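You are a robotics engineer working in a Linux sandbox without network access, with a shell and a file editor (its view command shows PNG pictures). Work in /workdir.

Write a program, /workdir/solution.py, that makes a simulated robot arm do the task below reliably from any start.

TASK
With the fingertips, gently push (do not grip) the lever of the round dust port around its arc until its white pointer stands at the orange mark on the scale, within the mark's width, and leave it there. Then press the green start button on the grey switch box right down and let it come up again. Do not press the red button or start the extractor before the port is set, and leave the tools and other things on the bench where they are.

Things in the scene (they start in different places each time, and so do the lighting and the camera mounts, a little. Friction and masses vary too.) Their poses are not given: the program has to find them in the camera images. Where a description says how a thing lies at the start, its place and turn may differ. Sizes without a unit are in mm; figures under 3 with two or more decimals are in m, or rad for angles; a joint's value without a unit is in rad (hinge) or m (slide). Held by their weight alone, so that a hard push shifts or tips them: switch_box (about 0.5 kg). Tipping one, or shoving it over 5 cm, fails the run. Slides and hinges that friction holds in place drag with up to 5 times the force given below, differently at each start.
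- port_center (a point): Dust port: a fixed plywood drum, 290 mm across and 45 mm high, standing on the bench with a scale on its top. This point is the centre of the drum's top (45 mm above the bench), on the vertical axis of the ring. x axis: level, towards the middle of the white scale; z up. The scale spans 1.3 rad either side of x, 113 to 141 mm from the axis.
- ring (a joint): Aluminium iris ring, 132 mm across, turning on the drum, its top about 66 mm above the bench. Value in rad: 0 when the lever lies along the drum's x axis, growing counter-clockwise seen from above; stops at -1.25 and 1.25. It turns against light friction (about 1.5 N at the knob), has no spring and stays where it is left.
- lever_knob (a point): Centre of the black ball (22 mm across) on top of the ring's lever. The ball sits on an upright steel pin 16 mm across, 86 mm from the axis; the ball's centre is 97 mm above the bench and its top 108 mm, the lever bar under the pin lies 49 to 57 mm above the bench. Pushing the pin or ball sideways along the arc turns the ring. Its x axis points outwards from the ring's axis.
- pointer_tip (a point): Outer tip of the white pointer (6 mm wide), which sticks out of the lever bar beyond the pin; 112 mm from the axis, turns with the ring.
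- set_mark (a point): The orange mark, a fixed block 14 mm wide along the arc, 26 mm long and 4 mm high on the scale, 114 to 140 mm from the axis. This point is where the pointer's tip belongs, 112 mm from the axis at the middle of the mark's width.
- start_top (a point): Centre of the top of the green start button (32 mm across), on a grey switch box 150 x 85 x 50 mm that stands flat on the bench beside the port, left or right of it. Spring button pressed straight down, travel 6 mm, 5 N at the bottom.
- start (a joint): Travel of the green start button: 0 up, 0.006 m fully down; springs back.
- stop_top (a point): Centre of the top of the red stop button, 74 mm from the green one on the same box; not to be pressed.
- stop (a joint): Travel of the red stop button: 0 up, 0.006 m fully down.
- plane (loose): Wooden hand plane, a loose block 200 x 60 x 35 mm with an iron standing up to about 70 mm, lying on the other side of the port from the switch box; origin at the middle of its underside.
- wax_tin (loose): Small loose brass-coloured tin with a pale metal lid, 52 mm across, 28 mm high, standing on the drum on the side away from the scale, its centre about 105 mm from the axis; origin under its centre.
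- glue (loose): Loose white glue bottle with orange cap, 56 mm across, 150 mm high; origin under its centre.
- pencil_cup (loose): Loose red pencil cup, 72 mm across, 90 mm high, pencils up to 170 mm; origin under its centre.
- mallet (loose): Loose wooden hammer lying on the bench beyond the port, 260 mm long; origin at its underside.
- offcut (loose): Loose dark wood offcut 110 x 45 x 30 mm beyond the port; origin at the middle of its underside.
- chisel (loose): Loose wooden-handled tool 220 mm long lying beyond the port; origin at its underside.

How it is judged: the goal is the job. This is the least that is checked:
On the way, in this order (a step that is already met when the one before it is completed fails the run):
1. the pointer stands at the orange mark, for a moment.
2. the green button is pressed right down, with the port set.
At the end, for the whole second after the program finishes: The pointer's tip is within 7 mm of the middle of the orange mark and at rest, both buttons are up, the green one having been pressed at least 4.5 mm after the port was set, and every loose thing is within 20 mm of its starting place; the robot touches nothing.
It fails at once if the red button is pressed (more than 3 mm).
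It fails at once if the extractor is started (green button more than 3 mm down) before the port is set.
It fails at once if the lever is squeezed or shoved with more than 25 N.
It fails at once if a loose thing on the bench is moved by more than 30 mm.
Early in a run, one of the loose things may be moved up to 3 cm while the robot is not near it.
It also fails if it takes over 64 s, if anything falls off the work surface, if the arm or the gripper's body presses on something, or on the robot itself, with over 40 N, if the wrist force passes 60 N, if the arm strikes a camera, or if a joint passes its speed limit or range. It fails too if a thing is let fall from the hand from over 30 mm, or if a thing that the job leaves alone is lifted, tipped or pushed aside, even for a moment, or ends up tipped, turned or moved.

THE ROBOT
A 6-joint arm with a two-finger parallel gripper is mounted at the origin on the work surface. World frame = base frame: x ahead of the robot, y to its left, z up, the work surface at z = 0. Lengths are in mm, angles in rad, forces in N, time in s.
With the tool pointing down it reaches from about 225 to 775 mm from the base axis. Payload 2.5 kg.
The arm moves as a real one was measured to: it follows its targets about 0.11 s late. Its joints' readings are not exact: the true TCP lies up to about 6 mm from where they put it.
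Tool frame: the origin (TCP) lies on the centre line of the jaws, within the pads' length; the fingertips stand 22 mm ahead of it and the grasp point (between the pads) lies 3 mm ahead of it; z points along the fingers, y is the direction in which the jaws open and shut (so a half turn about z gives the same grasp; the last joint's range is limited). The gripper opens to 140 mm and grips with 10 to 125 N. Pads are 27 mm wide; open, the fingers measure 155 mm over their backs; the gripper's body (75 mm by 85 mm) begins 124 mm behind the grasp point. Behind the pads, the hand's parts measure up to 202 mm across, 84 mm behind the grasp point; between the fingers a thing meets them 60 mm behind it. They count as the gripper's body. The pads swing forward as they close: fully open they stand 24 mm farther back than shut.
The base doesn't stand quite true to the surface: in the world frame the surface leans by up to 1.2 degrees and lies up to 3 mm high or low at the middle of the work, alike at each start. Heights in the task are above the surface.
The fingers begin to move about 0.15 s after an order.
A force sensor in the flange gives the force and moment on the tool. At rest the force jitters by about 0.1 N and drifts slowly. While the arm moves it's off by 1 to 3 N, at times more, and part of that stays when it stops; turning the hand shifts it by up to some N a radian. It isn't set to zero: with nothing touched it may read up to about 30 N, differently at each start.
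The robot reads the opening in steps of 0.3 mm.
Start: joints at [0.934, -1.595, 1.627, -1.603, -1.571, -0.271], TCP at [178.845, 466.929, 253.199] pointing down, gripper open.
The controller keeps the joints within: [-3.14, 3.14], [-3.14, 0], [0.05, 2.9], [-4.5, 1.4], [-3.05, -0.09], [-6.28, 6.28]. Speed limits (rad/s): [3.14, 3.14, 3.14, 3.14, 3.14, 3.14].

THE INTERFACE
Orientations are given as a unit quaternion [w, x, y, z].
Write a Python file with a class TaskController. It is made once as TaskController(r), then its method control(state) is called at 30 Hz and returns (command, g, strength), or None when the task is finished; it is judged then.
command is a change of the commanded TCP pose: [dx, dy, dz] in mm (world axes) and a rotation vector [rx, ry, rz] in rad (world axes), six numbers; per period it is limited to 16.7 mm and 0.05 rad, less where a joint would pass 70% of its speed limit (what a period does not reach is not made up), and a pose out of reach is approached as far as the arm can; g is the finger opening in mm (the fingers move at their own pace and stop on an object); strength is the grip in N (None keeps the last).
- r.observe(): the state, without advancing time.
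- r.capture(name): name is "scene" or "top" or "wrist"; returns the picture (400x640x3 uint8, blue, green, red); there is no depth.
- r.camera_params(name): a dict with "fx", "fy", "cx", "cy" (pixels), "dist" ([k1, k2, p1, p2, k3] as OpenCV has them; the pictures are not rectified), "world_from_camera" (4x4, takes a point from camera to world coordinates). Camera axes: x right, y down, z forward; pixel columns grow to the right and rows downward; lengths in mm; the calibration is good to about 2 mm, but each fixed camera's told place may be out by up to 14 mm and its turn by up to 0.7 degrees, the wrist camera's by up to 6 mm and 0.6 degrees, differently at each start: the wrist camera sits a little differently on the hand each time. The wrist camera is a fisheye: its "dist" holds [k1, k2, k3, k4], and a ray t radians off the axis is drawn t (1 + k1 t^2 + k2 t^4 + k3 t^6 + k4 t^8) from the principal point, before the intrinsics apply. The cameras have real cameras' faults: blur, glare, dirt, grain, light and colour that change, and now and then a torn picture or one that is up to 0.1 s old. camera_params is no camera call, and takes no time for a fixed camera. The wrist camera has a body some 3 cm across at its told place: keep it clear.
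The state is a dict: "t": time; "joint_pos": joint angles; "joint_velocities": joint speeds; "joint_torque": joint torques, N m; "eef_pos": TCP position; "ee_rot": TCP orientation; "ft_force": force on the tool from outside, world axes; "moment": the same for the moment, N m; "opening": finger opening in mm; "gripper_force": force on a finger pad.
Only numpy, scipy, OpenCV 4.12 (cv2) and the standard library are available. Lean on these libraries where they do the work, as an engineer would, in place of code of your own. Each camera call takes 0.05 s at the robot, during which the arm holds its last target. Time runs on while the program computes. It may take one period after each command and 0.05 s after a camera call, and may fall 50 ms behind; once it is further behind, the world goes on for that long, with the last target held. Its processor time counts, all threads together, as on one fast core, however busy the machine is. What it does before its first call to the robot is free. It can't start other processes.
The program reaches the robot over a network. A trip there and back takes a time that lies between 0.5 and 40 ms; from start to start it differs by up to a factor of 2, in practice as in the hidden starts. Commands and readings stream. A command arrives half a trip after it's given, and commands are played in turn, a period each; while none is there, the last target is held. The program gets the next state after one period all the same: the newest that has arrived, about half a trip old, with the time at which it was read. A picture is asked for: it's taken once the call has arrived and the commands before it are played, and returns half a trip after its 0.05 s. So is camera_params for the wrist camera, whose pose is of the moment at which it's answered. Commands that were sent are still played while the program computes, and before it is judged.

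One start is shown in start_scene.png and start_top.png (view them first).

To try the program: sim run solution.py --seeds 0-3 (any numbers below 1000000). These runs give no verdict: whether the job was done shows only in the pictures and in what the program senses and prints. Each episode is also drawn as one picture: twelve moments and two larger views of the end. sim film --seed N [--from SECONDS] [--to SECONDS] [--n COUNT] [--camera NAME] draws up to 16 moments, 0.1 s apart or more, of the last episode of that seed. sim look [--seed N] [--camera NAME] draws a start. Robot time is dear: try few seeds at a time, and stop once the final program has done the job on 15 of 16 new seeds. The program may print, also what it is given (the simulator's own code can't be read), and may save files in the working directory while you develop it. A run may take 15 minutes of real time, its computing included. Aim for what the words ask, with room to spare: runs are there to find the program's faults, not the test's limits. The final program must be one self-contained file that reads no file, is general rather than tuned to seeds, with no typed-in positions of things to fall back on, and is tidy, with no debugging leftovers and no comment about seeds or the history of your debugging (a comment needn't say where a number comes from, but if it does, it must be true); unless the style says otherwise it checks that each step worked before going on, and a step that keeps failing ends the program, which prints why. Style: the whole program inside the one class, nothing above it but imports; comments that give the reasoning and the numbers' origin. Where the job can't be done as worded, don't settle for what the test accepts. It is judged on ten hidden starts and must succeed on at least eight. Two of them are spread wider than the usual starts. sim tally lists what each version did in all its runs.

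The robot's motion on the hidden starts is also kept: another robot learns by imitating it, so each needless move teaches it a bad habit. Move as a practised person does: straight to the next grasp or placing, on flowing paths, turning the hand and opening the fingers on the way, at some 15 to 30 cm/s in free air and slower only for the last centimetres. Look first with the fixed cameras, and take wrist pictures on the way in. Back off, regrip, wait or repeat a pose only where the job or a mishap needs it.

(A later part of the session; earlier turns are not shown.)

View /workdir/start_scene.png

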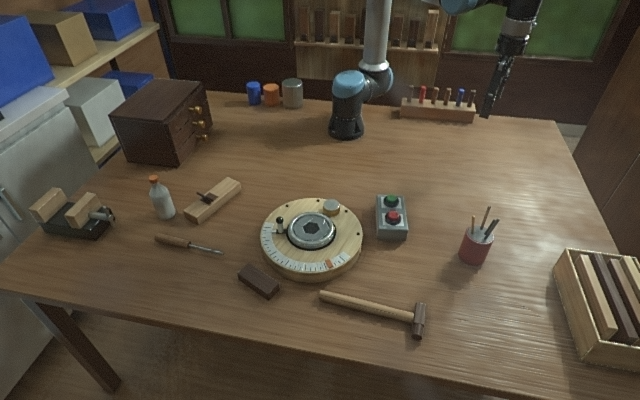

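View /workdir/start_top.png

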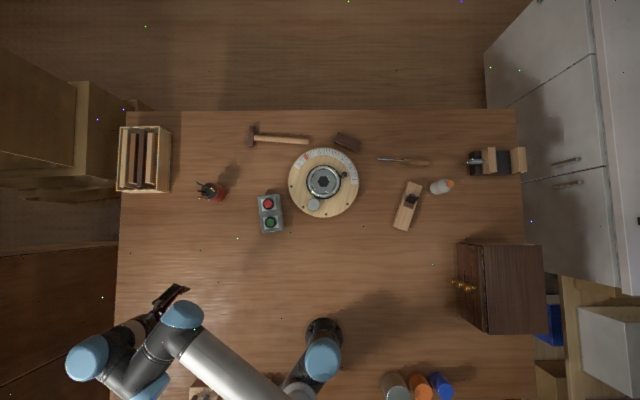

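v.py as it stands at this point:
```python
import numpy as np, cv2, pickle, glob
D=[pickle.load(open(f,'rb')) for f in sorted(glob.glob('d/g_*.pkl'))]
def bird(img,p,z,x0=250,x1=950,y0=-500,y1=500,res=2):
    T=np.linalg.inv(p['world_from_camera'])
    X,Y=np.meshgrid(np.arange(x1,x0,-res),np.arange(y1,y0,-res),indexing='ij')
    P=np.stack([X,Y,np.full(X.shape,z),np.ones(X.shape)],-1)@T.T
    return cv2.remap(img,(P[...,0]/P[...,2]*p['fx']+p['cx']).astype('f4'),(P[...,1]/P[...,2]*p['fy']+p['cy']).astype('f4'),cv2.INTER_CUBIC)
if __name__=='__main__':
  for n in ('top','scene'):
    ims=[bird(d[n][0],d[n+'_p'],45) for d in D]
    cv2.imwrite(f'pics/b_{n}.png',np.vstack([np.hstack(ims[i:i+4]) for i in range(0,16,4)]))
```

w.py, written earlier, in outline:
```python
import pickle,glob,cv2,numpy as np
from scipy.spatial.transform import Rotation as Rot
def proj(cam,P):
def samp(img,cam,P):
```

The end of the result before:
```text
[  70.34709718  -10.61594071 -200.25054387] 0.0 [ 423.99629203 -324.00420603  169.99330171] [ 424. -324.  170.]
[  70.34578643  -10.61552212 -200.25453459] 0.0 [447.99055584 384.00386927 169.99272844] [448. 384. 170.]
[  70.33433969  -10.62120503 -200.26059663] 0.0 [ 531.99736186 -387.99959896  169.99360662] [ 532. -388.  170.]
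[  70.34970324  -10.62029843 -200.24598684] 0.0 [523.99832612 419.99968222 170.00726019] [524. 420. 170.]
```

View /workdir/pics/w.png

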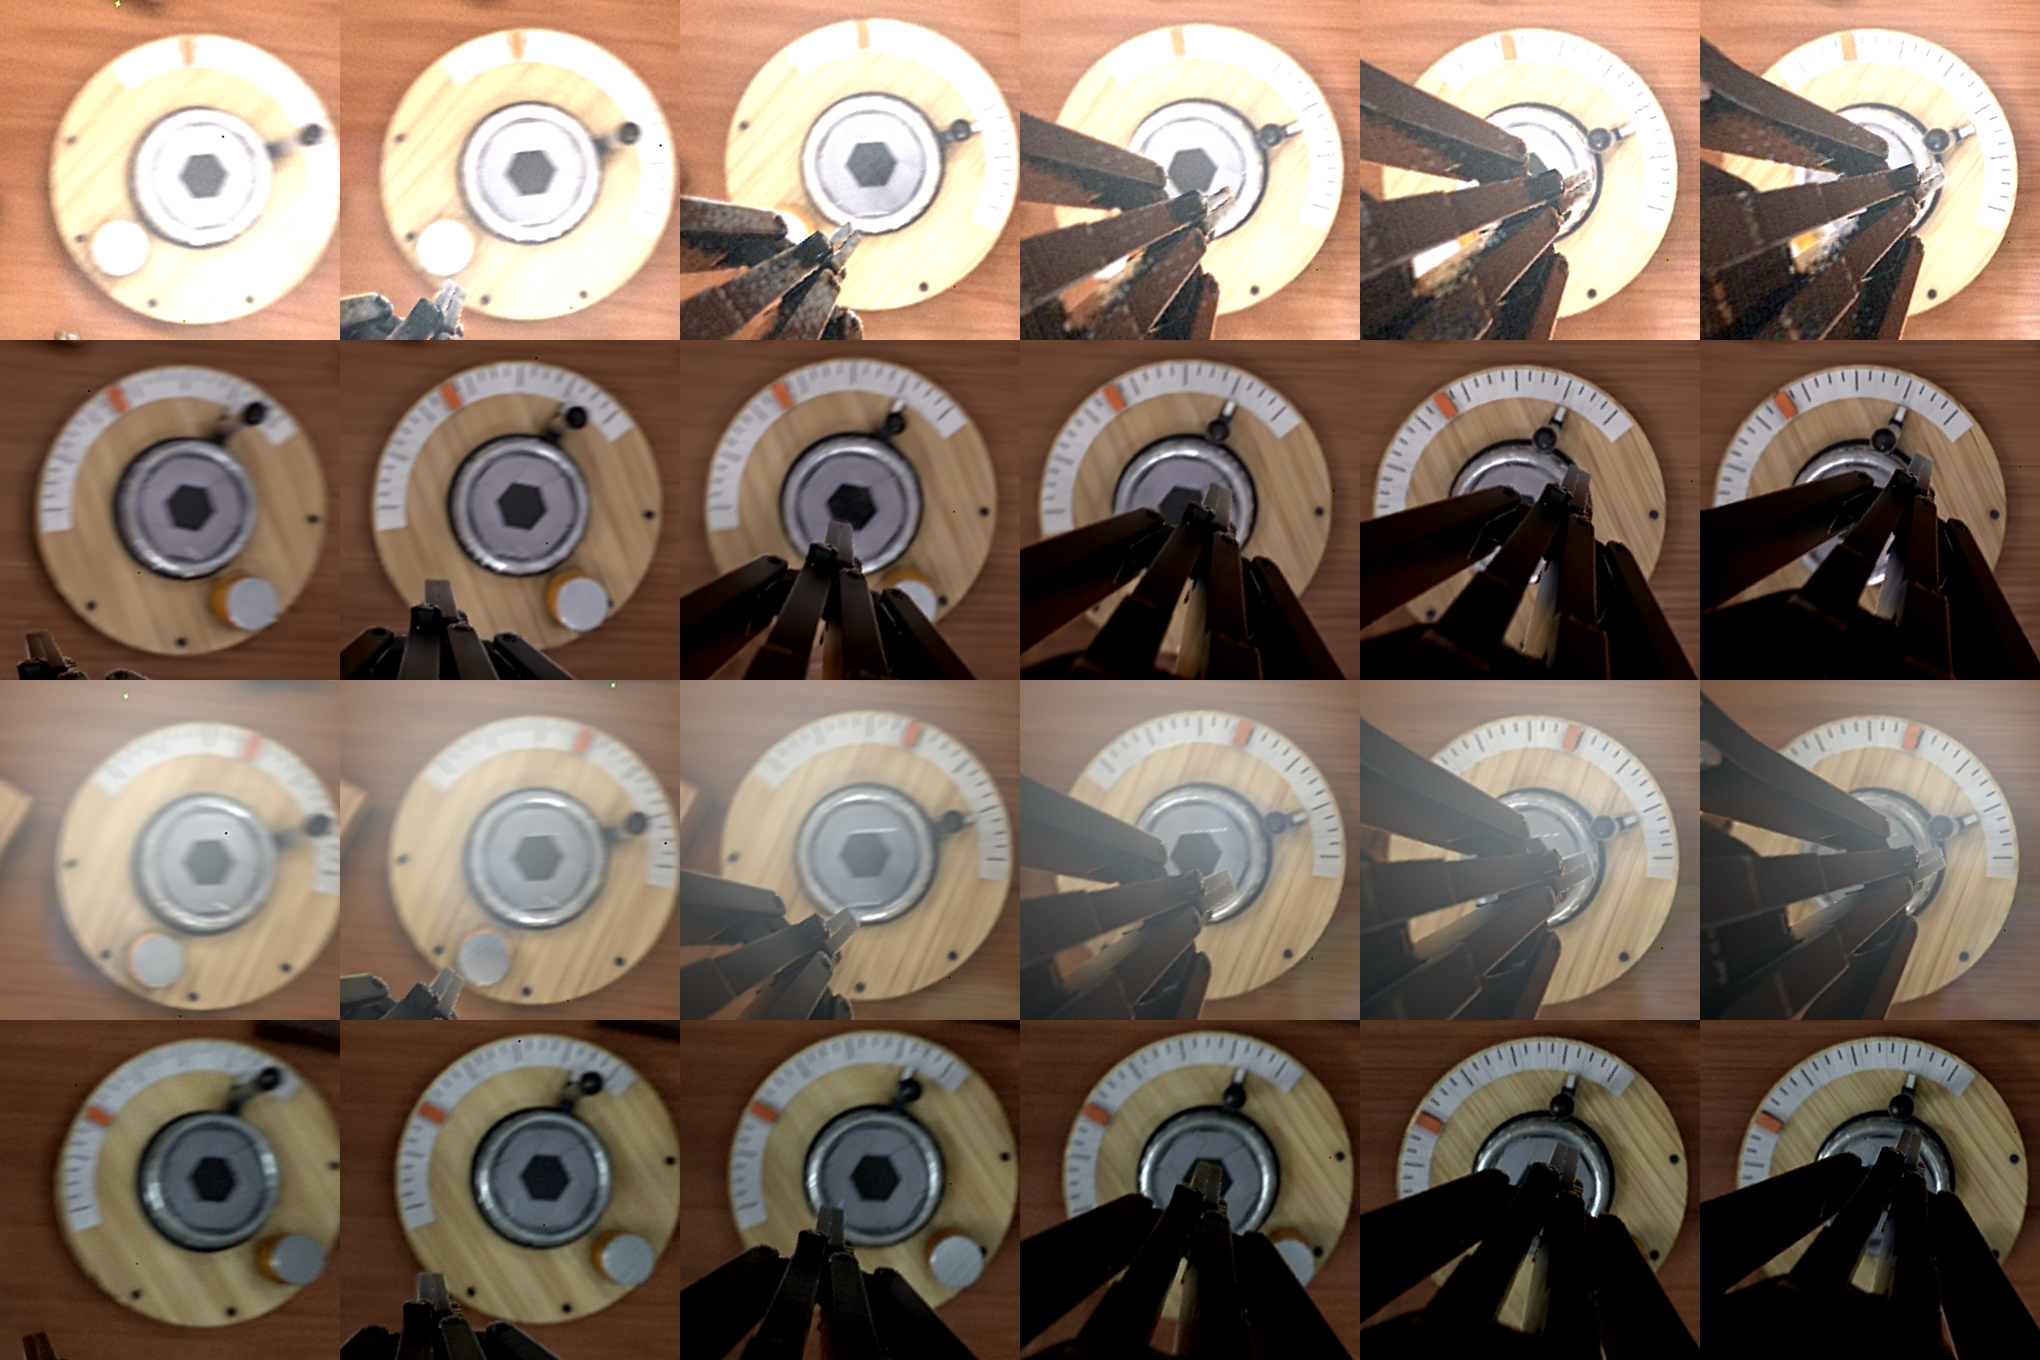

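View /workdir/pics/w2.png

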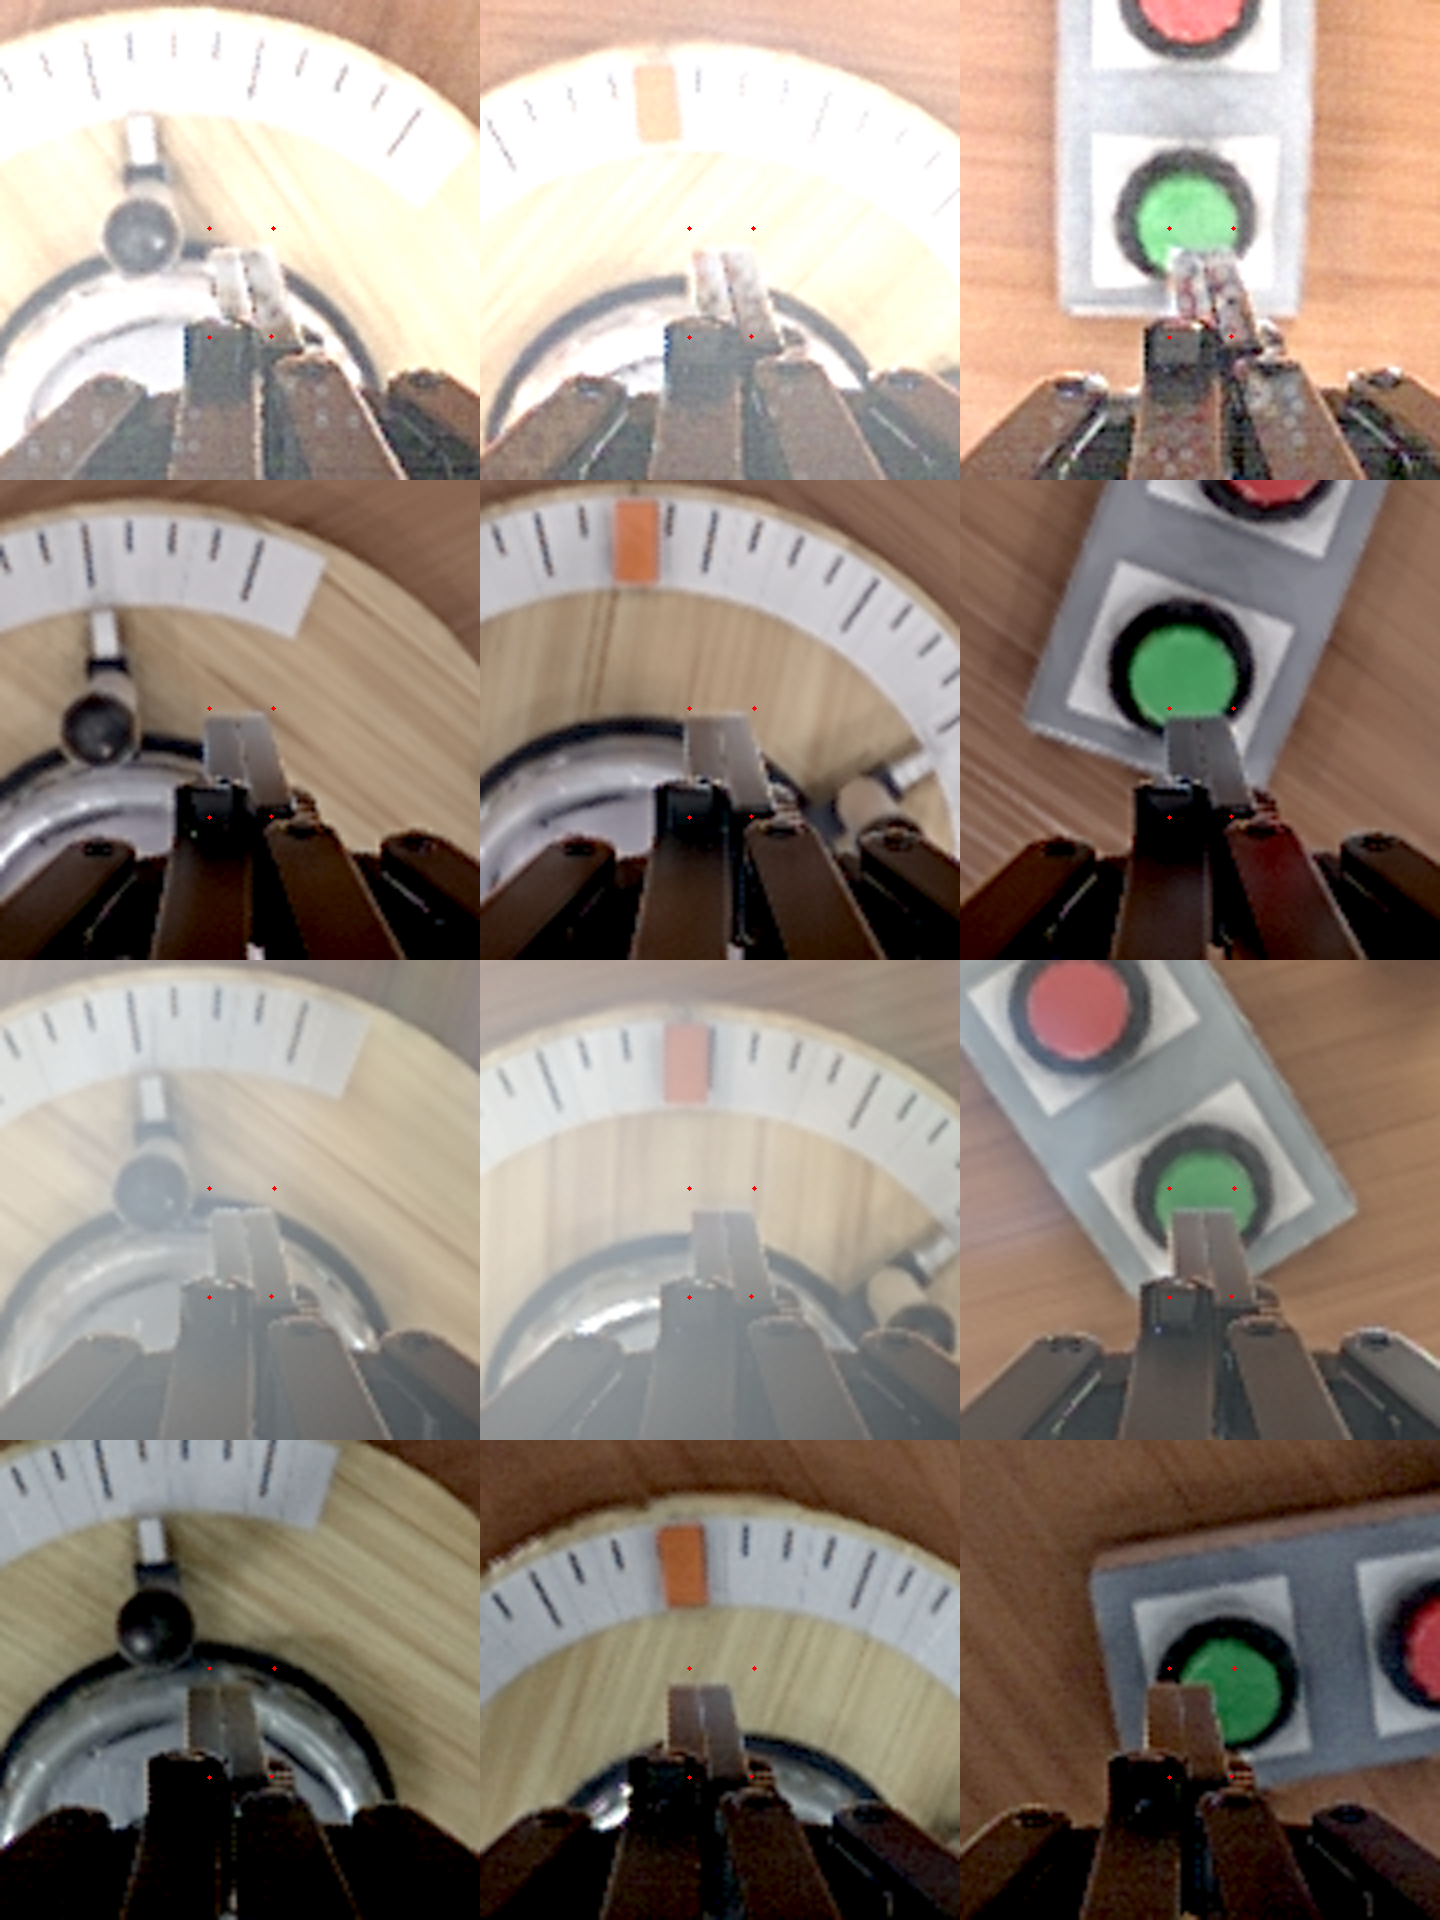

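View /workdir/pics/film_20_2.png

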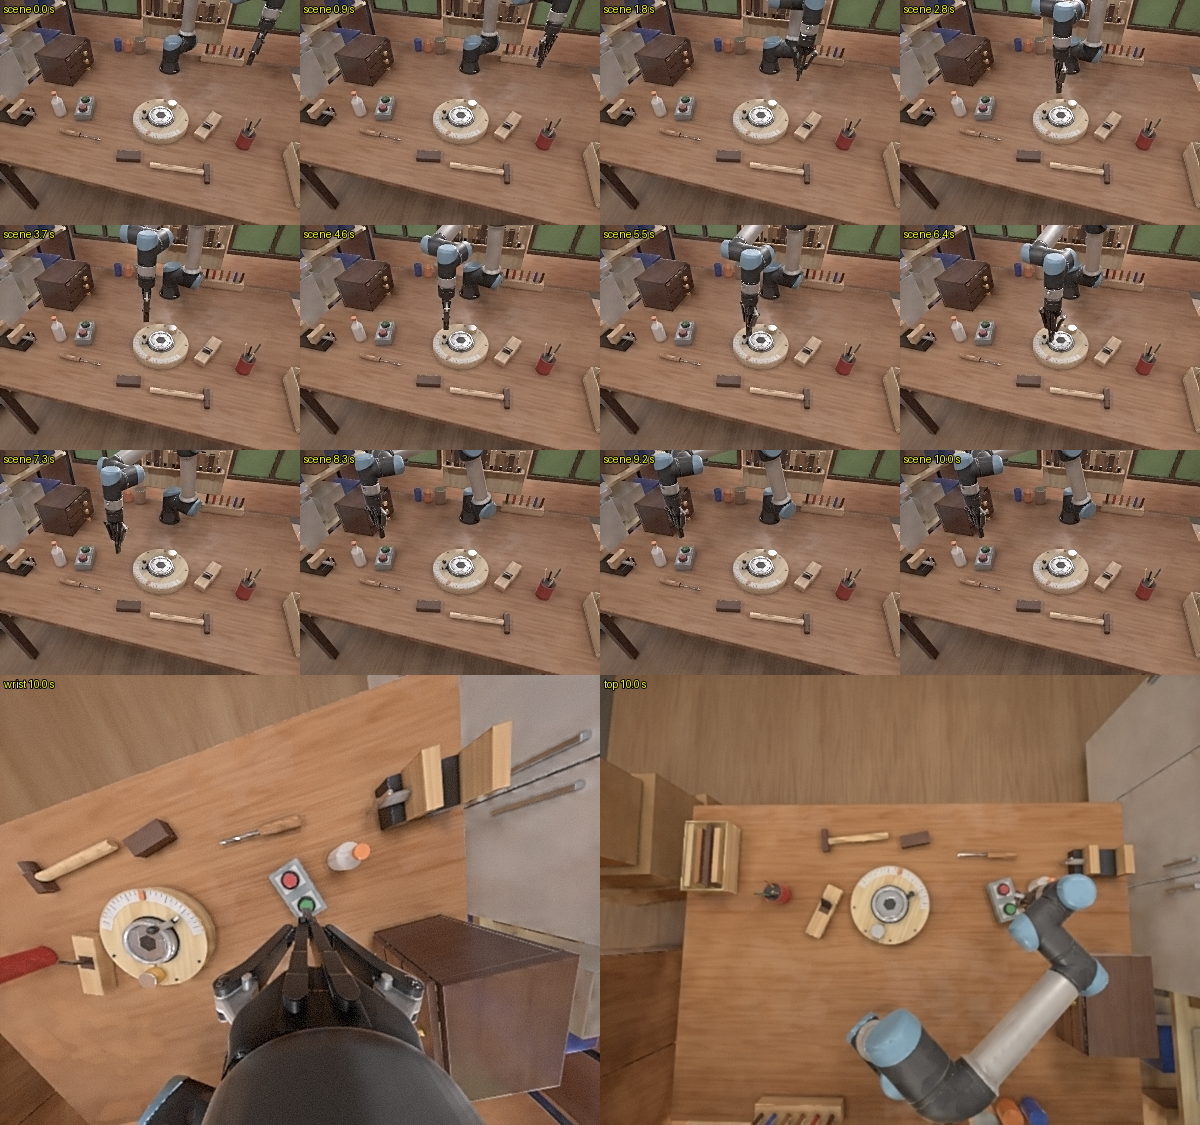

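```bash
cd /workdir; cat > solution.py <<'E'
from collections import deque

import cv2
import numpy as np
from scipy.ndimage import gaussian_filter1d, uniform_filter1d
from scipy.optimize import least_squares
from scipy.spatial.transform import Rotation, Slerp


class TaskController:
    """Sets the dust port with the back of the shut fingers, then presses start.

    The fixed cameras say roughly where things are (they may be 30 mm out).
    The wrist camera, squared up on the fingertips that it sees, places the
    hand and reads the pointer against the mark. The button is pressed by feel.

    Lengths are in mm. A pose is [x, y, z, yaw] of the fingertips with the hand
    pointing down; yaw is the heading of the tool's x axis, the camera's side.
    """

    # Sizes from the task; heights are above the bench.
    DRUM_R, DRUM_Z = 145.0, 45.0
    KNOB_ARM, KNOB_R, KNOB_Z = 86.0, 11.0, 97.0
    POINTER_ARM, MARK_Z = 112.0, 49.0
    BUTTON_R, BUTTON_SPACING, BUTTON_TRAVEL = 16.0, 74.0, 6.0
    TIP_AHEAD, PAD_HALF_WIDTH = 22.0, 13.5
    FINGER_THICKNESS = 7.5          # (155 over the backs - 140 open) / 2
    # Sizes that the task leaves out, estimated from pictures.
    RING_EDGE_R, RING_EDGE_Z = 68.0, 62.0
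    POINTER_Z = 55.0
    BUTTON_Z = 68.0

    PUSH_Z = 84.0
    GATE_Z = 124.0
    HOVER_Z = 160.0
    GAP = 12.0

    PERIOD = 1 / 30
    TRAVEL_SPEED, NEAR_SPEED, PUSH_SPEED, FINE_SPEED = 290.0, 130.0, 80.0, 30.0
    TURN_SPEED = 1.35
    SMOOTHING = 8
    GRIP = 40.0
    TRIES = 3
    BEARINGS = 720

    def __init__(self, r):
        cv2.setNumThreads(1)
        self.r = r
        self.bearings = np.arange(self.BEARINGS) * 2 * np.pi / self.BEARINGS
        cv2.cvtColor(np.zeros((8, 8, 3), np.uint8), cv2.COLOR_BGR2GRAY)
        self.state = r.observe()
        self.lens = r.camera_params("wrist")
        self.mount = np.linalg.inv(self._hand_frame(self.state)) @ self.lens["world_from_camera"]
        self.mount_error = np.zeros(3)
        self.tip_votes = 0.0
        self.sent = self._pose(self.state)
        self.trail = deque([self.sent] * self.SMOOTHING, self.SMOOTHING)
        self.forces = deque([self.state["ft_force"]], 6)
        self.script = self._job()

    def control(self, state):
        self.state = state
        self.forces.append(state["ft_force"])
        command = next(self.script, None)
        return None if command is None else (command, 0.0, self.GRIP)

    # ------------------------------------------------------------------ job

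    def _job(self):
        try:
            self._survey()
            yield from self._set_port()
            yield from self._press_start()
            print("Done: port set and start button pressed.")
        except RuntimeError as why:
            print("Stopped:", why)
            if self.sent[2] < self.GATE_Z:
                yield from self._line(np.r_[self.sent[:2], self.GATE_Z, self.sent[3]], self.NEAR_SPEED)
        yield from self._settle()

    def _set_port(self):
        for _ in range(self.TRIES):
            yield from self._get_behind_lever()
            miss = yield from self._push_lever()
            yield from self._line(self._beside(self.lever, self.GATE_Z + 12, 8.0), 1.3 * self.NEAR_SPEED)
            if abs(miss) < 3.5:
                print(f"Pointer {miss:+.1f} mm from the middle of the mark.")
                return
        raise RuntimeError(f"the pointer is still {abs(miss):.0f} mm from the mark")

    def _beside(self, angle, height, gap=0.0):
        """The pose in which a finger's back faces the ball, were the lever at `angle`."""
        angle -= self.sense * gap / self.KNOB_ARM
        out = np.array([np.cos(angle), np.sin(angle)])
        along = self.sense * np.array([-out[1], out[0]])
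        xy = self.port[:2] + self.KNOB_ARM * out - (self.KNOB_R + self.FINGER_THICKNESS) * along
        return np.r_[xy, self.port[2] - self.DRUM_Z + height, angle]

    def _get_behind_lever(self):
        def behind(height):
            return self._beside(self.lever, height, self.GAP)

        self.sense = np.copysign(1.0, self.mark - self.lever)
        yield from self._swoop(behind(self.HOVER_Z))
        self._read_port()
        for _ in range(2 * self.TRIES):
            self.sense = np.copysign(1.0, self.mark - self.lever)
            gate = behind(self.GATE_Z)
            yield from self._line(gate, self.NEAR_SPEED)
            if self._read_port() and np.linalg.norm((behind(self.GATE_Z) - gate)[:2]) < self.GAP / 2:
                yield from self._line(behind(self.PUSH_Z), 0.8 * self.NEAR_SPEED)
                return
            yield from self._settle()
        raise RuntimeError("the wrist camera gets no steady view of the lever")

    def _push_lever(self):
        """Pushes the lever to the mark; returns how far the pointer is short of it."""
        idle = np.median(self.forces, axis=0)
        angle = self.trail[-1][3]
        lead = 0.0
        looks = [0.45, 0.08]
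        for _ in range(self.TRIES):
            while (left := self.sense * (self.mark - lead - angle)) > 1e-6:
                speed = min(self.PUSH_SPEED, self.FINE_SPEED + 2.0 * left * self.KNOB_ARM)
                angle += self.sense * min(left, speed * self.PERIOD / self.KNOB_ARM)
                yield self._step(self._beside(angle, self.PUSH_Z))
                if np.linalg.norm(self.state["ft_force"] - idle) > 17.0:
                    self._recoil()
                    raise RuntimeError("the lever does not give way to a gentle push")
                if looks and left < looks[0]:
                    looks.pop(0)
                    if self._read_port(move_port=False):
                        offset = self.lever - self.shot_yaw
                        if abs(offset) < 0.1:
                            lead = offset
            yield from self._settle()
            if not any(self._read_port(move_port=False) for _ in range(self.TRIES)):
                raise RuntimeError("the pointer cannot be read against the mark")
            short = self.sense * (self.mark - self.lever) * self.POINTER_ARM
            lead = self.lever - angle
            if short < 2.5 or abs(lead) > 0.15:
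                break
        return short

    def _press_start(self):
        heading = np.arctan2(*(self.button - self.port)[1::-1])
        yaw = self.trail[-1][3]
        yaw = np.clip(yaw, heading - 0.8, heading + 0.8)

        def above(height):
            return np.r_[self.button + [0, 0, height], yaw]

        yield from self._swoop(above(85.0))
        self._read_button()
        for _ in range(self.TRIES):
            for _ in range(2 * self.TRIES):
                gate = above(45.0)
                yield from self._line(gate, self.NEAR_SPEED)
                if self._read_button() and np.linalg.norm((above(45.0) - gate)[:2]) < 8.0:
                    break
                yield from self._settle()
            else:
                raise RuntimeError("the wrist camera gets no steady view of the green button")
            yield from self._line(above(14.0), 0.8 * self.NEAR_SPEED)
            pressed = yield from self._feel_press()
            yield from self._line(above(45.0), self.NEAR_SPEED)
            if pressed:
                return
        raise RuntimeError("the green button does not go down like a spring button")

    def _feel_press(self):
        idle = np.median(self.forces, axis=0)[2]
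        pose = self.trail[-1]
        while pose[2] > self.button[2] - 20.0:
            push = self.state["ft_force"][2] - idle
            if push > 9.0:
                self._recoil()
                return True
            pose = pose - [0, 0, 12.0 * self.PERIOD, 0]
            yield self._step(pose)
        return False

    # --------------------------------------------------------------- motion

    def _hand_frame(self, state):
        frame = np.eye(4)
        frame[:3, :3] = Rotation.from_quat(state["ee_rot"], scalar_first=True).as_matrix()
        frame[:3, 3] = state["eef_pos"]
        return frame

    def _pose(self, state):
        frame = self._hand_frame(state)
        return np.r_[frame[:3, 3] + self.TIP_AHEAD * frame[:3, 2], np.arctan2(frame[1, 0], frame[0, 0])]

    def _step(self, pose):
        """The next command: a running mean of the poses asked for."""
        self.trail.append(pose)
        change = np.mean(self.trail, axis=0) - self.sent
        change /= max(1.0, np.linalg.norm(change[:3]) / 16.0, abs(change[3]) / 0.049)
        self.sent = self.sent + change
        return np.r_[change[:3], 0.0, 0.0, change[3]]

    def _follow(self, path, speed):
        steps = np.diff(path, axis=0)
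        time = np.maximum(np.linalg.norm(steps[:, :3], axis=1) / speed, abs(steps[:, 3]) / self.TURN_SPEED)
        time = np.r_[0.0, np.cumsum(time)]
        for t in np.linspace(0, time[-1], int(np.ceil(time[-1] / self.PERIOD)) + 1)[1:]:
            yield self._step(np.array([np.interp(t, time, axis) for axis in path.T]))

    def _line(self, goal, speed):
        yield from self._follow(np.array([self.trail[-1], goal]), speed)

    def _swoop(self, goal):
        """A curve that crosses the bench and arrives from above, turning the hand on the way."""
        start = self.trail[-1]
        corner = np.r_[goal[:2], max(start[2], goal[2] + 50.0), goal[3]]
        u = np.linspace(0, 1, 60)[:, None]
        path = (1 - u) ** 2 * start + 2 * u * (1 - u) * corner + u ** 2 * goal
        left = np.linalg.norm(path[1:, :3] - goal[:3], axis=1)
        yield from self._follow(path, np.interp(left, [20, 110], [self.NEAR_SPEED, self.TRAVEL_SPEED]))

    def _settle(self):
        for _ in range(self.SMOOTHING + 2):
            yield self._step(self.trail[-1])

    def _recoil(self):
        self.trail.extend([self._pose(self.state)] * self.SMOOTHING)

    # -------------------------------------------------------------- cameras

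    @staticmethod
    def _intrinsics(lens):
        return np.array([[lens["fx"], 0, lens["cx"]], [0, lens["fy"], lens["cy"]], [0, 0, 1]])

    def _fixed_shot(self, name):
        lens = self.r.camera_params(name)
        return {"image": self.r.capture(name), "lens": lens, "frame": lens["world_from_camera"].copy()}

    def _wrist_shot(self):
        before = self.r.observe()
        image = self.r.capture("wrist")
        after = self.r.observe()
        share = np.clip(1 - 0.05 / max(after["t"] - before["t"], 0.05), 0, 1)
        turns = Rotation.from_quat([before["ee_rot"], after["ee_rot"]], scalar_first=True)
        then = {"eef_pos": (1 - share) * before["eef_pos"] + share * after["eef_pos"],
                "ee_rot": Slerp([0, 1], turns)(share).as_quat(scalar_first=True)}
        self.shot_yaw = self.sent[3] + self._wrap(self._pose(then)[3] - self.sent[3])
        self._square_up(image)
        mount = self.mount.copy()
        mount[:3, 3] += self.mount_error
        return {"image": image, "lens": self.lens, "frame": self._hand_frame(then) @ mount}

    def _square_up(self, image):
        x, y, z = self.PAD_HALF_WIDTH, self.FINGER_THICKNESS, self.TIP_AHEAD
        outline = np.array([[x, -y, z - 35], [x, -y, z], [x, y, z], [x, y, z - 35]])
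        seen = (outline - self.mount[:3, 3]) @ self.mount[:3, :3]
        pixels = cv2.fisheye.projectPoints(seen[None], np.zeros(3), np.zeros(3),
                                           self._intrinsics(self.lens), self.lens["dist"])[0][0]
        reach = 12
        shifts = np.arange(-reach, reach + 0.1, 0.5)
        smooth = cv2.GaussianBlur(np.log(image.astype(np.float32) + 20), (0, 0), 0.7)
        edges = []
        for a, b in zip(pixels, pixels[1:]):
            normal = np.array([a[1] - b[1], b[0] - a[0]]) / np.linalg.norm(b - a)
            du, dv = np.meshgrid(shifts, shifts)
            total = 0
            for p in np.linspace(a, b, 12)[1:-1]:
                side = [cv2.remap(smooth, np.float32(du + q[0]), np.float32(dv + q[1]), cv2.INTER_LINEAR)
                        for q in (p + normal, p - normal)]
                total = total + np.sqrt(np.linalg.norm(side[0] - side[1], axis=2))
            edges.append(total / total.mean())
        self.tip_votes = self.tip_votes + np.log(edges).mean(axis=0)
        i, j = np.unravel_index(self.tip_votes.argmax(), self.tip_votes.shape)
        self.tip_shift = shifts[j], shifts[i]
        per_pixel = np.linalg.norm(seen[1]) / self.lens["fx"]
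        self.mount_error = -self.mount[:3, :2] @ [shifts[j], shifts[i]] * per_pixel

    def _plan(self, shot, centre, half, cell):
        """The picture as a map of the level plane through `centre`: columns along x, rows along y."""
        n = int(round(half / cell))
        frame, lens = shot["frame"], shot["lens"]
        corner = np.asarray(centre) - [n * cell, n * cell, 0] - frame[:3, 3]
        rays = frame[:3, :3].T @ np.column_stack([[cell, 0, 0], [0, cell, 0], corner])
        model = cv2.fisheye if lens is self.lens else cv2
        u, v = model.initUndistortRectifyMap(self._intrinsics(lens), lens["dist"], np.linalg.inv(rays),
                                             np.eye(3), (2 * n + 1, 2 * n + 1), cv2.CV_32FC1)
        view = cv2.remap(shot["image"], u, v, cv2.INTER_LINEAR, borderMode=cv2.BORDER_REPLICATE)
        free = v < 218 + 0.75 * abs(u - 320) if lens is self.lens else np.ones(u.shape, bool)
        return view.astype(np.float32) + 10, free

    def _unroll(self, shot, port, height, outer):
        """The port at a height above the bench, one row per bearing and one column per mm of radius."""
        view, free = self._plan(shot, port + [0, 0, height - self.DRUM_Z], outer, 1.0)
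        polar = cv2.warpPolar(np.dstack([view, np.float32(free)]), (outer, self.BEARINGS), (outer, outer),
                              outer, cv2.INTER_LINEAR + cv2.WARP_FILL_OUTLIERS)
        return polar[..., :3], polar[..., 3] > 0.99

    @staticmethod
    def _wrap(angle):
        return (angle + np.pi) % (2 * np.pi) - np.pi

    @staticmethod
    def _peak(votes, centre, cell):
        row, column = np.unravel_index(votes.argmax(), votes.shape)
        n = len(votes) // 2
        return centre + cell * np.array([column - n, row - n, 0]), votes[row, column]

    @staticmethod
    def _circle(radius, cell):
        """A thin ring kernel of unit weight, and the bearing of each of its cells."""
        axis = np.arange(-int(radius / cell) - 3, int(radius / cell) + 4) * cell
        x, y = np.meshgrid(axis, axis)
        weight = np.exp(-((np.hypot(x, y) - radius) / cell) ** 2)
        return weight / weight.sum(), np.arctan2(y, x)

    def _spot_drum(self, shot, centre, reach):
        cell, votes = 4.0, 0.0
        for radius, height in ((self.DRUM_R, self.DRUM_Z), (self.RING_EDGE_R, self.RING_EDGE_Z)):
            view, free = self._plan(shot, centre + [0, 0, height - self.DRUM_Z], reach + 160, cell)
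            view = cv2.GaussianBlur(view, (0, 0), 0.8)
            gx, gy = cv2.Sobel(view, -1, 1, 0), cv2.Sobel(view, -1, 0, 1)
            power = (gx * gx + gy * gy).sum(2)
            gain = free / (power + 4 * np.median(power) + 1)
            weight, bearing = self._circle(radius, cell)
            votes = (votes + cv2.filter2D((gx * gx - gy * gy).sum(2) * gain, -1, weight * np.cos(2 * bearing))
                     + cv2.filter2D((2 * gx * gy).sum(2) * gain, -1, weight * np.sin(2 * bearing)))
        return self._peak(votes[40:-40, 40:-40], centre, cell)

    def _fit_rim(self, shot, centre):
        window = 12
        inner = int(self.DRUM_R) - window
        polar, free = self._unroll(shot, centre, self.DRUM_Z, inner + 2 * window + 4)
        green = uniform_filter1d(polar[..., 1], 5, axis=0, mode="wrap")
        fall = gaussian_filter1d(green, 1.2, axis=1, order=1)[:, inner:inner + 2 * window]
        rows = np.flatnonzero(free[:, inner] & free[:, -2])[::3]
        if len(rows) < 40:
            return None
        radii = inner + fall[rows].argmin(axis=1)
        points = radii[:, None] * np.c_[np.cos(self.bearings[rows]), np.sin(self.bearings[rows])]
        fit = least_squares(lambda c: np.linalg.norm(points - c[:2], axis=1) - c[2],
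                            [0.0, 0.0, self.DRUM_R], loss="cauchy", xtol=1e-4, ftol=1e-4)
        self.rim_share = np.mean(abs(fit.fun) < 2.0)
        if self.rim_share < 0.6:
            return None
        eye = shot["frame"][:3, 3]
        return eye + (centre + [fit.x[0], fit.x[1], 0] - eye) * self.DRUM_R / fit.x[2]

    def _stripe(self, profile, width, radius):
        """How far a stripe `width` mm wide stands out above both its flanks, at each bearing."""
        n = int(round(width / radius * self.BEARINGS / (2 * np.pi))) | 1
        mean = uniform_filter1d(profile, n, mode="wrap")
        return mean - np.maximum(np.roll(mean, n), np.roll(mean, -n))

    def _mark_votes(self, shot, port):
        polar, free = self._unroll(shot, port, self.MARK_Z, 140)
        blue, green, red = polar[:, 118:137].mean(axis=1).T
        orange = (1.5 * red - green - 0.5 * blue) / (red + green + blue)
        return self._stripe(orange, 14.0, 127.0) * free[:, 127]

    def _knob_votes(self, shot, port):
        polar, _ = self._unroll(shot, port, self.KNOB_Z, 95)
        return self._stripe(-np.log(polar[:, 81:93].mean(axis=(1, 2))), 20.0, self.KNOB_ARM)

    def _pointer_votes(self, shot, port):
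        polar, free = self._unroll(shot, port, self.POINTER_Z, 112)
        return self._stripe(np.log(polar[:, 102:110, 0].mean(axis=1)), 6.0, 106.0) * free[:, 102]

    @staticmethod
    def _tints(view):
        blue, green, red = np.moveaxis(view / view.sum(axis=2, keepdims=True), 2, 0)
        return green - (red + blue) / 2, red - np.maximum(green, blue)

    def _button_votes(self, shot, centre, reach):
        cell = 4.0
        green, red = (cv2.GaussianBlur(tint, (0, 0), 2) - cv2.GaussianBlur(tint, (0, 0), 6)
                      for tint in self._tints(self._plan(shot, centre, reach, cell)[0]))
        ring = self._circle(self.BUTTON_SPACING, cell)[0]
        partner = cv2.dilate(red, np.uint8(ring > 0.2 * ring.max()))
        return np.clip(np.minimum(green, partner), 0, None)

    def _survey(self):
        middle = np.array([500.0, 0.0, self.DRUM_Z])
        for _ in range(self.TRIES):
            shots = [self._fixed_shot(name) for name in ("top", "scene")]
            found = [self._spot_drum(shot, middle, 320) for shot in shots]
            best, score = max(found, key=lambda drum: drum[1])
            views = [(shot, centre, weight) for shot, (centre, _), weight in zip(shots, found, (1.0, 0.5))
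                     if np.linalg.norm(centre - best) < 60]
            self.port = np.mean([centre for _, centre, _ in views], axis=0)
            level = np.r_[self.port[:2], self.BUTTON_Z]
            mark = knob = button = 0.0
            for shot, centre, weight in views:
                shot["frame"][:3, 3] += self.port - centre
                mark += weight * np.clip(self._mark_votes(shot, self.port), 0, 0.2)
                knob += weight * np.clip(self._knob_votes(shot, self.port), 0, 0.7)
                button += weight * cv2.GaussianBlur(self._button_votes(shot, level, 660), (0, 0), 2)
            self.mark = self._wrap(self.bearings[gaussian_filter1d(mark, 3, mode="wrap").argmax()])
            knob_bearing = self.bearings[gaussian_filter1d(knob, 4, mode="wrap").argmax()]
            self.lever = self.mark + self._wrap(knob_bearing - self.mark)
            self.button, green = self._peak(button, level, 4.0)
            self.scores = score, len(views), mark.max(), knob.max(), green
            if score > 0.8 and mark.max() > 0.03 and knob.max() > 0.1 and green > 0.01:
                return
        raise RuntimeError("the fixed cameras do not show the port and the switch box")

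    def _read_port(self, move_port=True):
        shot = self._wrist_shot()
        port = self._fit_rim(shot, self._spot_drum(shot, self.port, 44)[0])
        if port is None:
            return False
        mark, pointer = self._mark_votes(shot, port), self._pointer_votes(shot, port)
        self.scores = port, mark, pointer, self._knob_votes(shot, port)
        if pointer.max() < 0.08:
            return False
        if mark.max() > 0.03:
            self.mark += self._wrap(self.bearings[mark.argmax()] - self.mark)
        self.lever = self.mark + self._wrap(self.bearings[pointer.argmax()] - self.mark)
        if move_port:
            self.port = port
        return True

    def _read_button(self):
        shot = self._wrist_shot()
        view, _ = self._plan(shot, self.button, 125, 1.0)
        weight, bearing = self._circle(self.BUTTON_R, 1.0)
        votes = []
        for tint in self._tints(view):
            tint = cv2.GaussianBlur(tint, (0, 0), 1.2)
            votes.append(-cv2.filter2D(cv2.Sobel(tint, -1, 1, 0), -1, weight * np.cos(bearing))
                         - cv2.filter2D(cv2.Sobel(tint, -1, 0, 1), -1, weight * np.sin(bearing)))
        green, green_score = self._peak(votes[0][80:-80, 80:-80], self.button, 1.0)
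        red, red_score = self._peak(votes[1], self.button, 1.0)
        spacing = np.linalg.norm(red - green)
        self.scores = green, green_score, red_score, spacing
        if abs(spacing - self.BUTTON_SPACING) > 7:
            return False
        self.button = green
        return True
E
cat > off.py <<'E'
import numpy as np, cv2, time, importlib
from v import D
from w import S
from solution import TaskController as T
np.set_printoptions(precision=2,suppress=True,linewidth=200)
class R:
    def __init__(s,d): s.d=d; s.q=[]
    def observe(s): return s.q.pop(0) if s.q else s.d['state']
    def camera_params(s,n): return s.d[n+'_p']
    def capture(s,n): return s.img if n=='wrist' else s.d[n][0]
def top2(p,w=20):
    i=p.argmax(); q=np.roll(p,-i)[w:-w]; return '%5.2f %.2f/%.2f'%((i*2*np.pi/720+np.pi)%(2*np.pi)-np.pi,p[i],q.max())
if __name__=='__main__':
  for i,d in enumerate(D):
    c=T(R(d)); t=time.process_time(); c._survey(); print(i,c.port,'%.2f %.2f'%(c.mark,c.lever),c.button,np.array(c.scores),'%.2f'%(time.process_time()-t))
  for s in S:
    r=R(D[0]); c=T(r); c.port=np.r_[s['est'][0],45.]; c.mark=s['est'][1]; c.lever=s['est'][2]; c.button=np.r_[s['est'][3],68.]
    print()
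    for p in s['pics'][1:]:
        r.q=[p['a'],p['b']]; r.img=p['img']; t=time.process_time()
        v=(p['b']['eef_pos']-p['a']['eef_pos'])/(p['b']['t']-p['a']['t'])
        if p['tag'] in('go','button'):
            ok=c._read_button(); print(p['tag'],ok,c.scores[0],np.array(c.scores[1:]),end=' ')
        else:
            ok=c._read_port(); print(p['tag'],ok,c.scores[0],'%.2f'%c.rim_share,*[top2(x)+' |' for x in c.scores[1:]],end=' ')
        print(np.array(c.tip_shift),'v',v.round(),'%.3f'%(time.process_time()-t))
E
python3 off.py
```

```text
0 [524.  58.  45.] 0.15 -1.15 [ 420. -322.   68.] [1.71 2.   0.11 0.58 0.08] 0.23
1 [608.  -2.  45.] 1.08 -0.31 [536. 410.  68.] [1.79 2.   0.22 0.73 0.09] 0.16
2 [546.  54.  45.] -0.30 -1.18 [ 530. -382.   68.] [1.6  2.   0.17 0.62 0.08] 0.16
3 [540.  -4.  45.] 0.61 -0.38 [456. 388.  68.] [1.78 2.   0.2  0.91 0.11] 0.17
4 [502. 114.  45.] 0.19 -0.85 [ 526. -282.   68.] [1.77 2.   0.19 0.89 0.07] 0.19
5 [508. -70.  45.] -0.10 -0.96 [ 476. -398.   68.] [1.77 2.   0.21 0.78 0.09] 0.17
6 [484.  38.  45.] 0.28 -1.19 [ 528. -218.   68.] [1.63 2.   0.21 0.91 0.07] 0.18
7 [546. 150.  45.] 0.82 -1.02 [450. 410.  68.] [1.8  2.   0.18 0.76 0.1 ] 0.16
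8 [646. -68.  45.] 1.01 -1.13 [ 510. -300.   68.] [1.51 2.   0.17 0.83 0.1 ] 0.16
9 [502.  74.  45.] 0.92 -0.47 [ 538. -210.   68.] [1.76 2.   0.2  0.98 0.1 ] 0.14
10 [ 546. -120.   45.] 0.29 -1.30 [ 502. -392.   68.] [1.75 2.   0.2  0.8  0.09] 0.13
11 [ 454. -120.   45.] -0.93 -1.67 [422. 392.  68.] [1.71 2.   0.11 0.52 0.05] 0.16
12 [482.   0.  45.] -0.20 -1.37 [ 558. -324.   68.] [1.74 2.   0.21 1.02 0.1 ] 0.13
13 [492.  90.  45.] -0.03 -1.10 [ 428. -266.   68.] [1.68 2.   0.19 0.63 0.08] 0.14
14 [468. -74.  45.] 0.72 -0.71 [ 416. -362.   68.] [1.7  2.   0.23 0.82 0.09] 0.15
15 [544. 152.  45.] -0.33 -1.42 [ 484. -348.   68.] [1.73 2.   0.24 0.68 0.08] 0.14

in False [528.42  54.37  47.02] 0.92  0.14 0.13/0.04 |  0.65 0.03/0.03 | -1.14 0.56/0.06 | [0.  6.5] v [ 155. -213.  -23.] 0.095
in True [534.28  45.05  47.08] 1.00  0.11 0.08/0.02 | -1.19 0.20/0.04 |  2.71 0.68/0.49 | [-0.5  5.5] v [ 123. -169.  -19.] 0.074
in True [529.69  54.02  47.33] 1.00  0.16 0.08/0.02 | -1.14 0.24/0.04 |  2.34 0.49/0.41 | [0.  5.5] v [  77. -107.  -12.] 0.086
high True [530.17  52.83  46.57] 1.00  0.16 0.10/0.02 | -1.14 0.22/0.04 | -2.85 0.32/0.30 | [0.  6.5] v [ 0. -0.  0.] 0.083
low True [529.99  52.81  46.21] 1.00  0.16 0.11/0.00 | -1.14 0.25/0.04 | -2.72 0.36/0.32 | [0.  6.5] v [ 0. -0.  0.] 0.080
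arc True [530.14  54.42  46.15] 1.00  0.17 0.14/0.01 | -1.13 0.15/0.05 | -2.48 0.32/0.28 | [0.  6.5] v [92. 95.  0.] 0.067
mark True [529.61  55.81  46.02] 1.00  0.16 0.10/0.01 | -1.14 0.19/0.04 |  1.99 0.18/0.14 | [0.  6.5] v [ 0. -0.  0.] 0.063
go True [ 428. -320.   68.] [ 0.13  0.33 71.25] [0.  6.5] v [-146. -284.   14.] 0.054
go True [ 425. -321.   68.] [ 0.2   0.3  73.11] [0.  6.5] v [-105. -204.   10.] 0.056
button True [ 425. -322.   68.] [ 0.2   0.32 72.11] [0.  6.5] v [ 0. -0.  0.] 0.054

in True [536.34  -3.3   44.24] 0.97  0.58 0.29/0.01 | -0.39 0.25/0.05 | -0.40 1.10/0.29 | [-1.5  2.5] v [ 177. -226.  -24.] 0.067
in True [535.53  -0.16  45.9 ] 0.98  0.59 0.29/0.01 | -0.39 0.52/0.08 |  2.37 1.19/1.02 | [-1.5  1.5] v [ 144. -183.  -19.] 0.074
in True [536.36   0.29  46.29] 1.00  0.60 0.31/0.00 | -0.40 0.72/0.05 |  2.82 0.97/0.85 | [-1.5  1.5] v [  90. -115.  -12.] 0.065
high True [537.29  -0.18  46.11] 0.99  0.60 0.34/0.00 | -0.40 0.65/0.05 | -0.42 0.60/0.45 | [-1.5  2. ] v [0. 0. 0.] 0.065
low True [538.    -0.71  46.19] 0.98  0.60 0.35/0.01 | -0.40 0.72/0.05 | -0.49 0.47/0.25 | [-1.5  2.5] v [-0.  0. -0.] 0.063
arc True [536.85  -0.07  46.11] 0.95  0.60 0.32/0.00 | -0.39 0.55/0.05 | -0.31 0.67/0.30 | [-1.5  2. ] v [ 17. 109.  -0.] 0.070
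mark True [535.48   0.26  47.88] 0.92  0.59 0.36/0.00 | -0.39 0.71/0.07 | -0.71 0.47/0.29 | [-1.5  2. ] v [-0. -0.  0.] 0.069
go True [454. 389.  68.] [ 0.29  0.41 74.22] [-1.5  2. ] v [-125.  266.   15.] 0.054
go True [454. 387.  68.] [ 0.28  0.4  72.53] [-1.5  2. ] v [-90. 192.  11.] 0.055
button True [453. 390.  68.] [ 0.4   0.52 74.73] [-1.5  2.5] v [0. 0. 0.] 0.059

in False [542.09  42.2   43.7 ] 0.94 -0.32 0.10/0.01 |  2.57 0.06/0.03 | -1.20 0.35/0.08 | [0.5 6.5] v [ 161. -217.  -24.] 0.070
in True [543.99  40.62  42.62] 1.00 -0.31 0.12/0.00 | -1.19 0.14/0.04 | -1.20 0.34/0.18 | [0.  6.5] v [ 125. -168.  -19.] 0.076
in True [543.96  42.96  41.38] 1.00 -0.30 0.11/0.01 | -1.18 0.24/0.04 |  2.20 0.27/0.19 | [0.5 6.5] v [  81. -109.  -12.] 0.065
high True [544.43  43.41  41.76] 1.00 -0.31 0.11/0.01 | -1.18 0.17/0.04 |  1.81 0.21/0.10 | [0.5 6.5] v [ 0. -0.  0.] 0.078
low True [544.41  43.41  41.83] 1.00 -0.31 0.12/0.01 | -1.18 0.18/0.03 | -2.94 0.15/0.12 | [0.5 6.5] v [ 0. -0.  0.] 0.070
arc True [545.45  44.77  41.56] 1.00 -0.22 0.11/0.01 | -1.09 0.25/0.08 | -1.11 0.17/0.16 | [0.5 6.5] v [87. 53.  0.] 0.073
mark True [544.71  44.86  42.46] 0.99 -0.31 0.13/0.04 | -1.19 0.32/0.06 | -1.84 0.12/0.08 | [0.5 6.5] v [0. 0. 0.] 0.074
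go True [ 525. -389.   68.] [ 0.18  0.32 71.31] [0.5 6.5] v [ -71. -293.   15.] 0.061
go True [ 526. -389.   68.] [ 0.19  0.39 71.57] [0.5 6.5] v [ -52. -215.   10.] 0.058
button True [ 526. -390.   68.] [ 0.15  0.42 72.53] [0.5 6.5] v [0. 0. 0.] 0.056

in True [601.15 -19.49  42.41] 0.99  1.06 0.36/0.02 | -0.43 0.44/0.24 | -0.28 1.06/0.35 | [-7.5  4. ] v [ 204. -219.  -24.] 0.082
in True [601.47 -15.8   43.68] 0.99  1.07 0.35/0.01 | -0.26 0.51/0.04 | -0.26 1.26/0.72 | [-6.5  4.5] v [ 165. -177.  -19.] 0.078
in True [601.57 -15.14  43.62] 0.99  1.08 0.35/0.02 | -0.27 0.55/0.06 | -0.29 1.37/0.38 | [-6.5  4. ] v [ 104. -112.  -13.] 0.071
high True [602.1  -15.21  44.18] 1.00  1.07 0.34/0.04 | -0.27 0.59/0.07 | -0.30 1.28/0.69 | [-6.5  4.5] v [ 0.  0. -0.] 0.075
low True [603.31 -15.39  44.14] 1.00  1.07 0.32/0.01 | -0.28 0.66/0.07 | -0.31 1.17/0.06 | [-6.   5.5] v [ 0. -0. -0.] 0.074
arc True [602.89 -14.66  43.6 ] 1.00  1.07 0.36/0.03 | -0.26 0.54/0.05 | -0.26 1.10/0.17 | [-6.   5.5] v [-17. 139.   0.] 0.090
mark True [601.94 -13.67  42.65] 0.98  1.07 0.45/0.01 | -0.28 0.62/0.06 |  1.06 0.39/0.37 | [-6.   5.5] v [ 0. -0. -0.] 0.092
go True [533. 404.  68.] [ 0.33  0.61 76.97] [-6.   5.5] v [-91. 256.  15.] 0.073
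go True [533. 405.  68.] [ 0.42  0.58 74.32] [-6.   5.5] v [-67. 188.  13.] 0.073
button True [535. 403.  68.] [ 0.33  0.62 72.62] [-6.   5.5] v [-0.  0. -0.] 0.069
```

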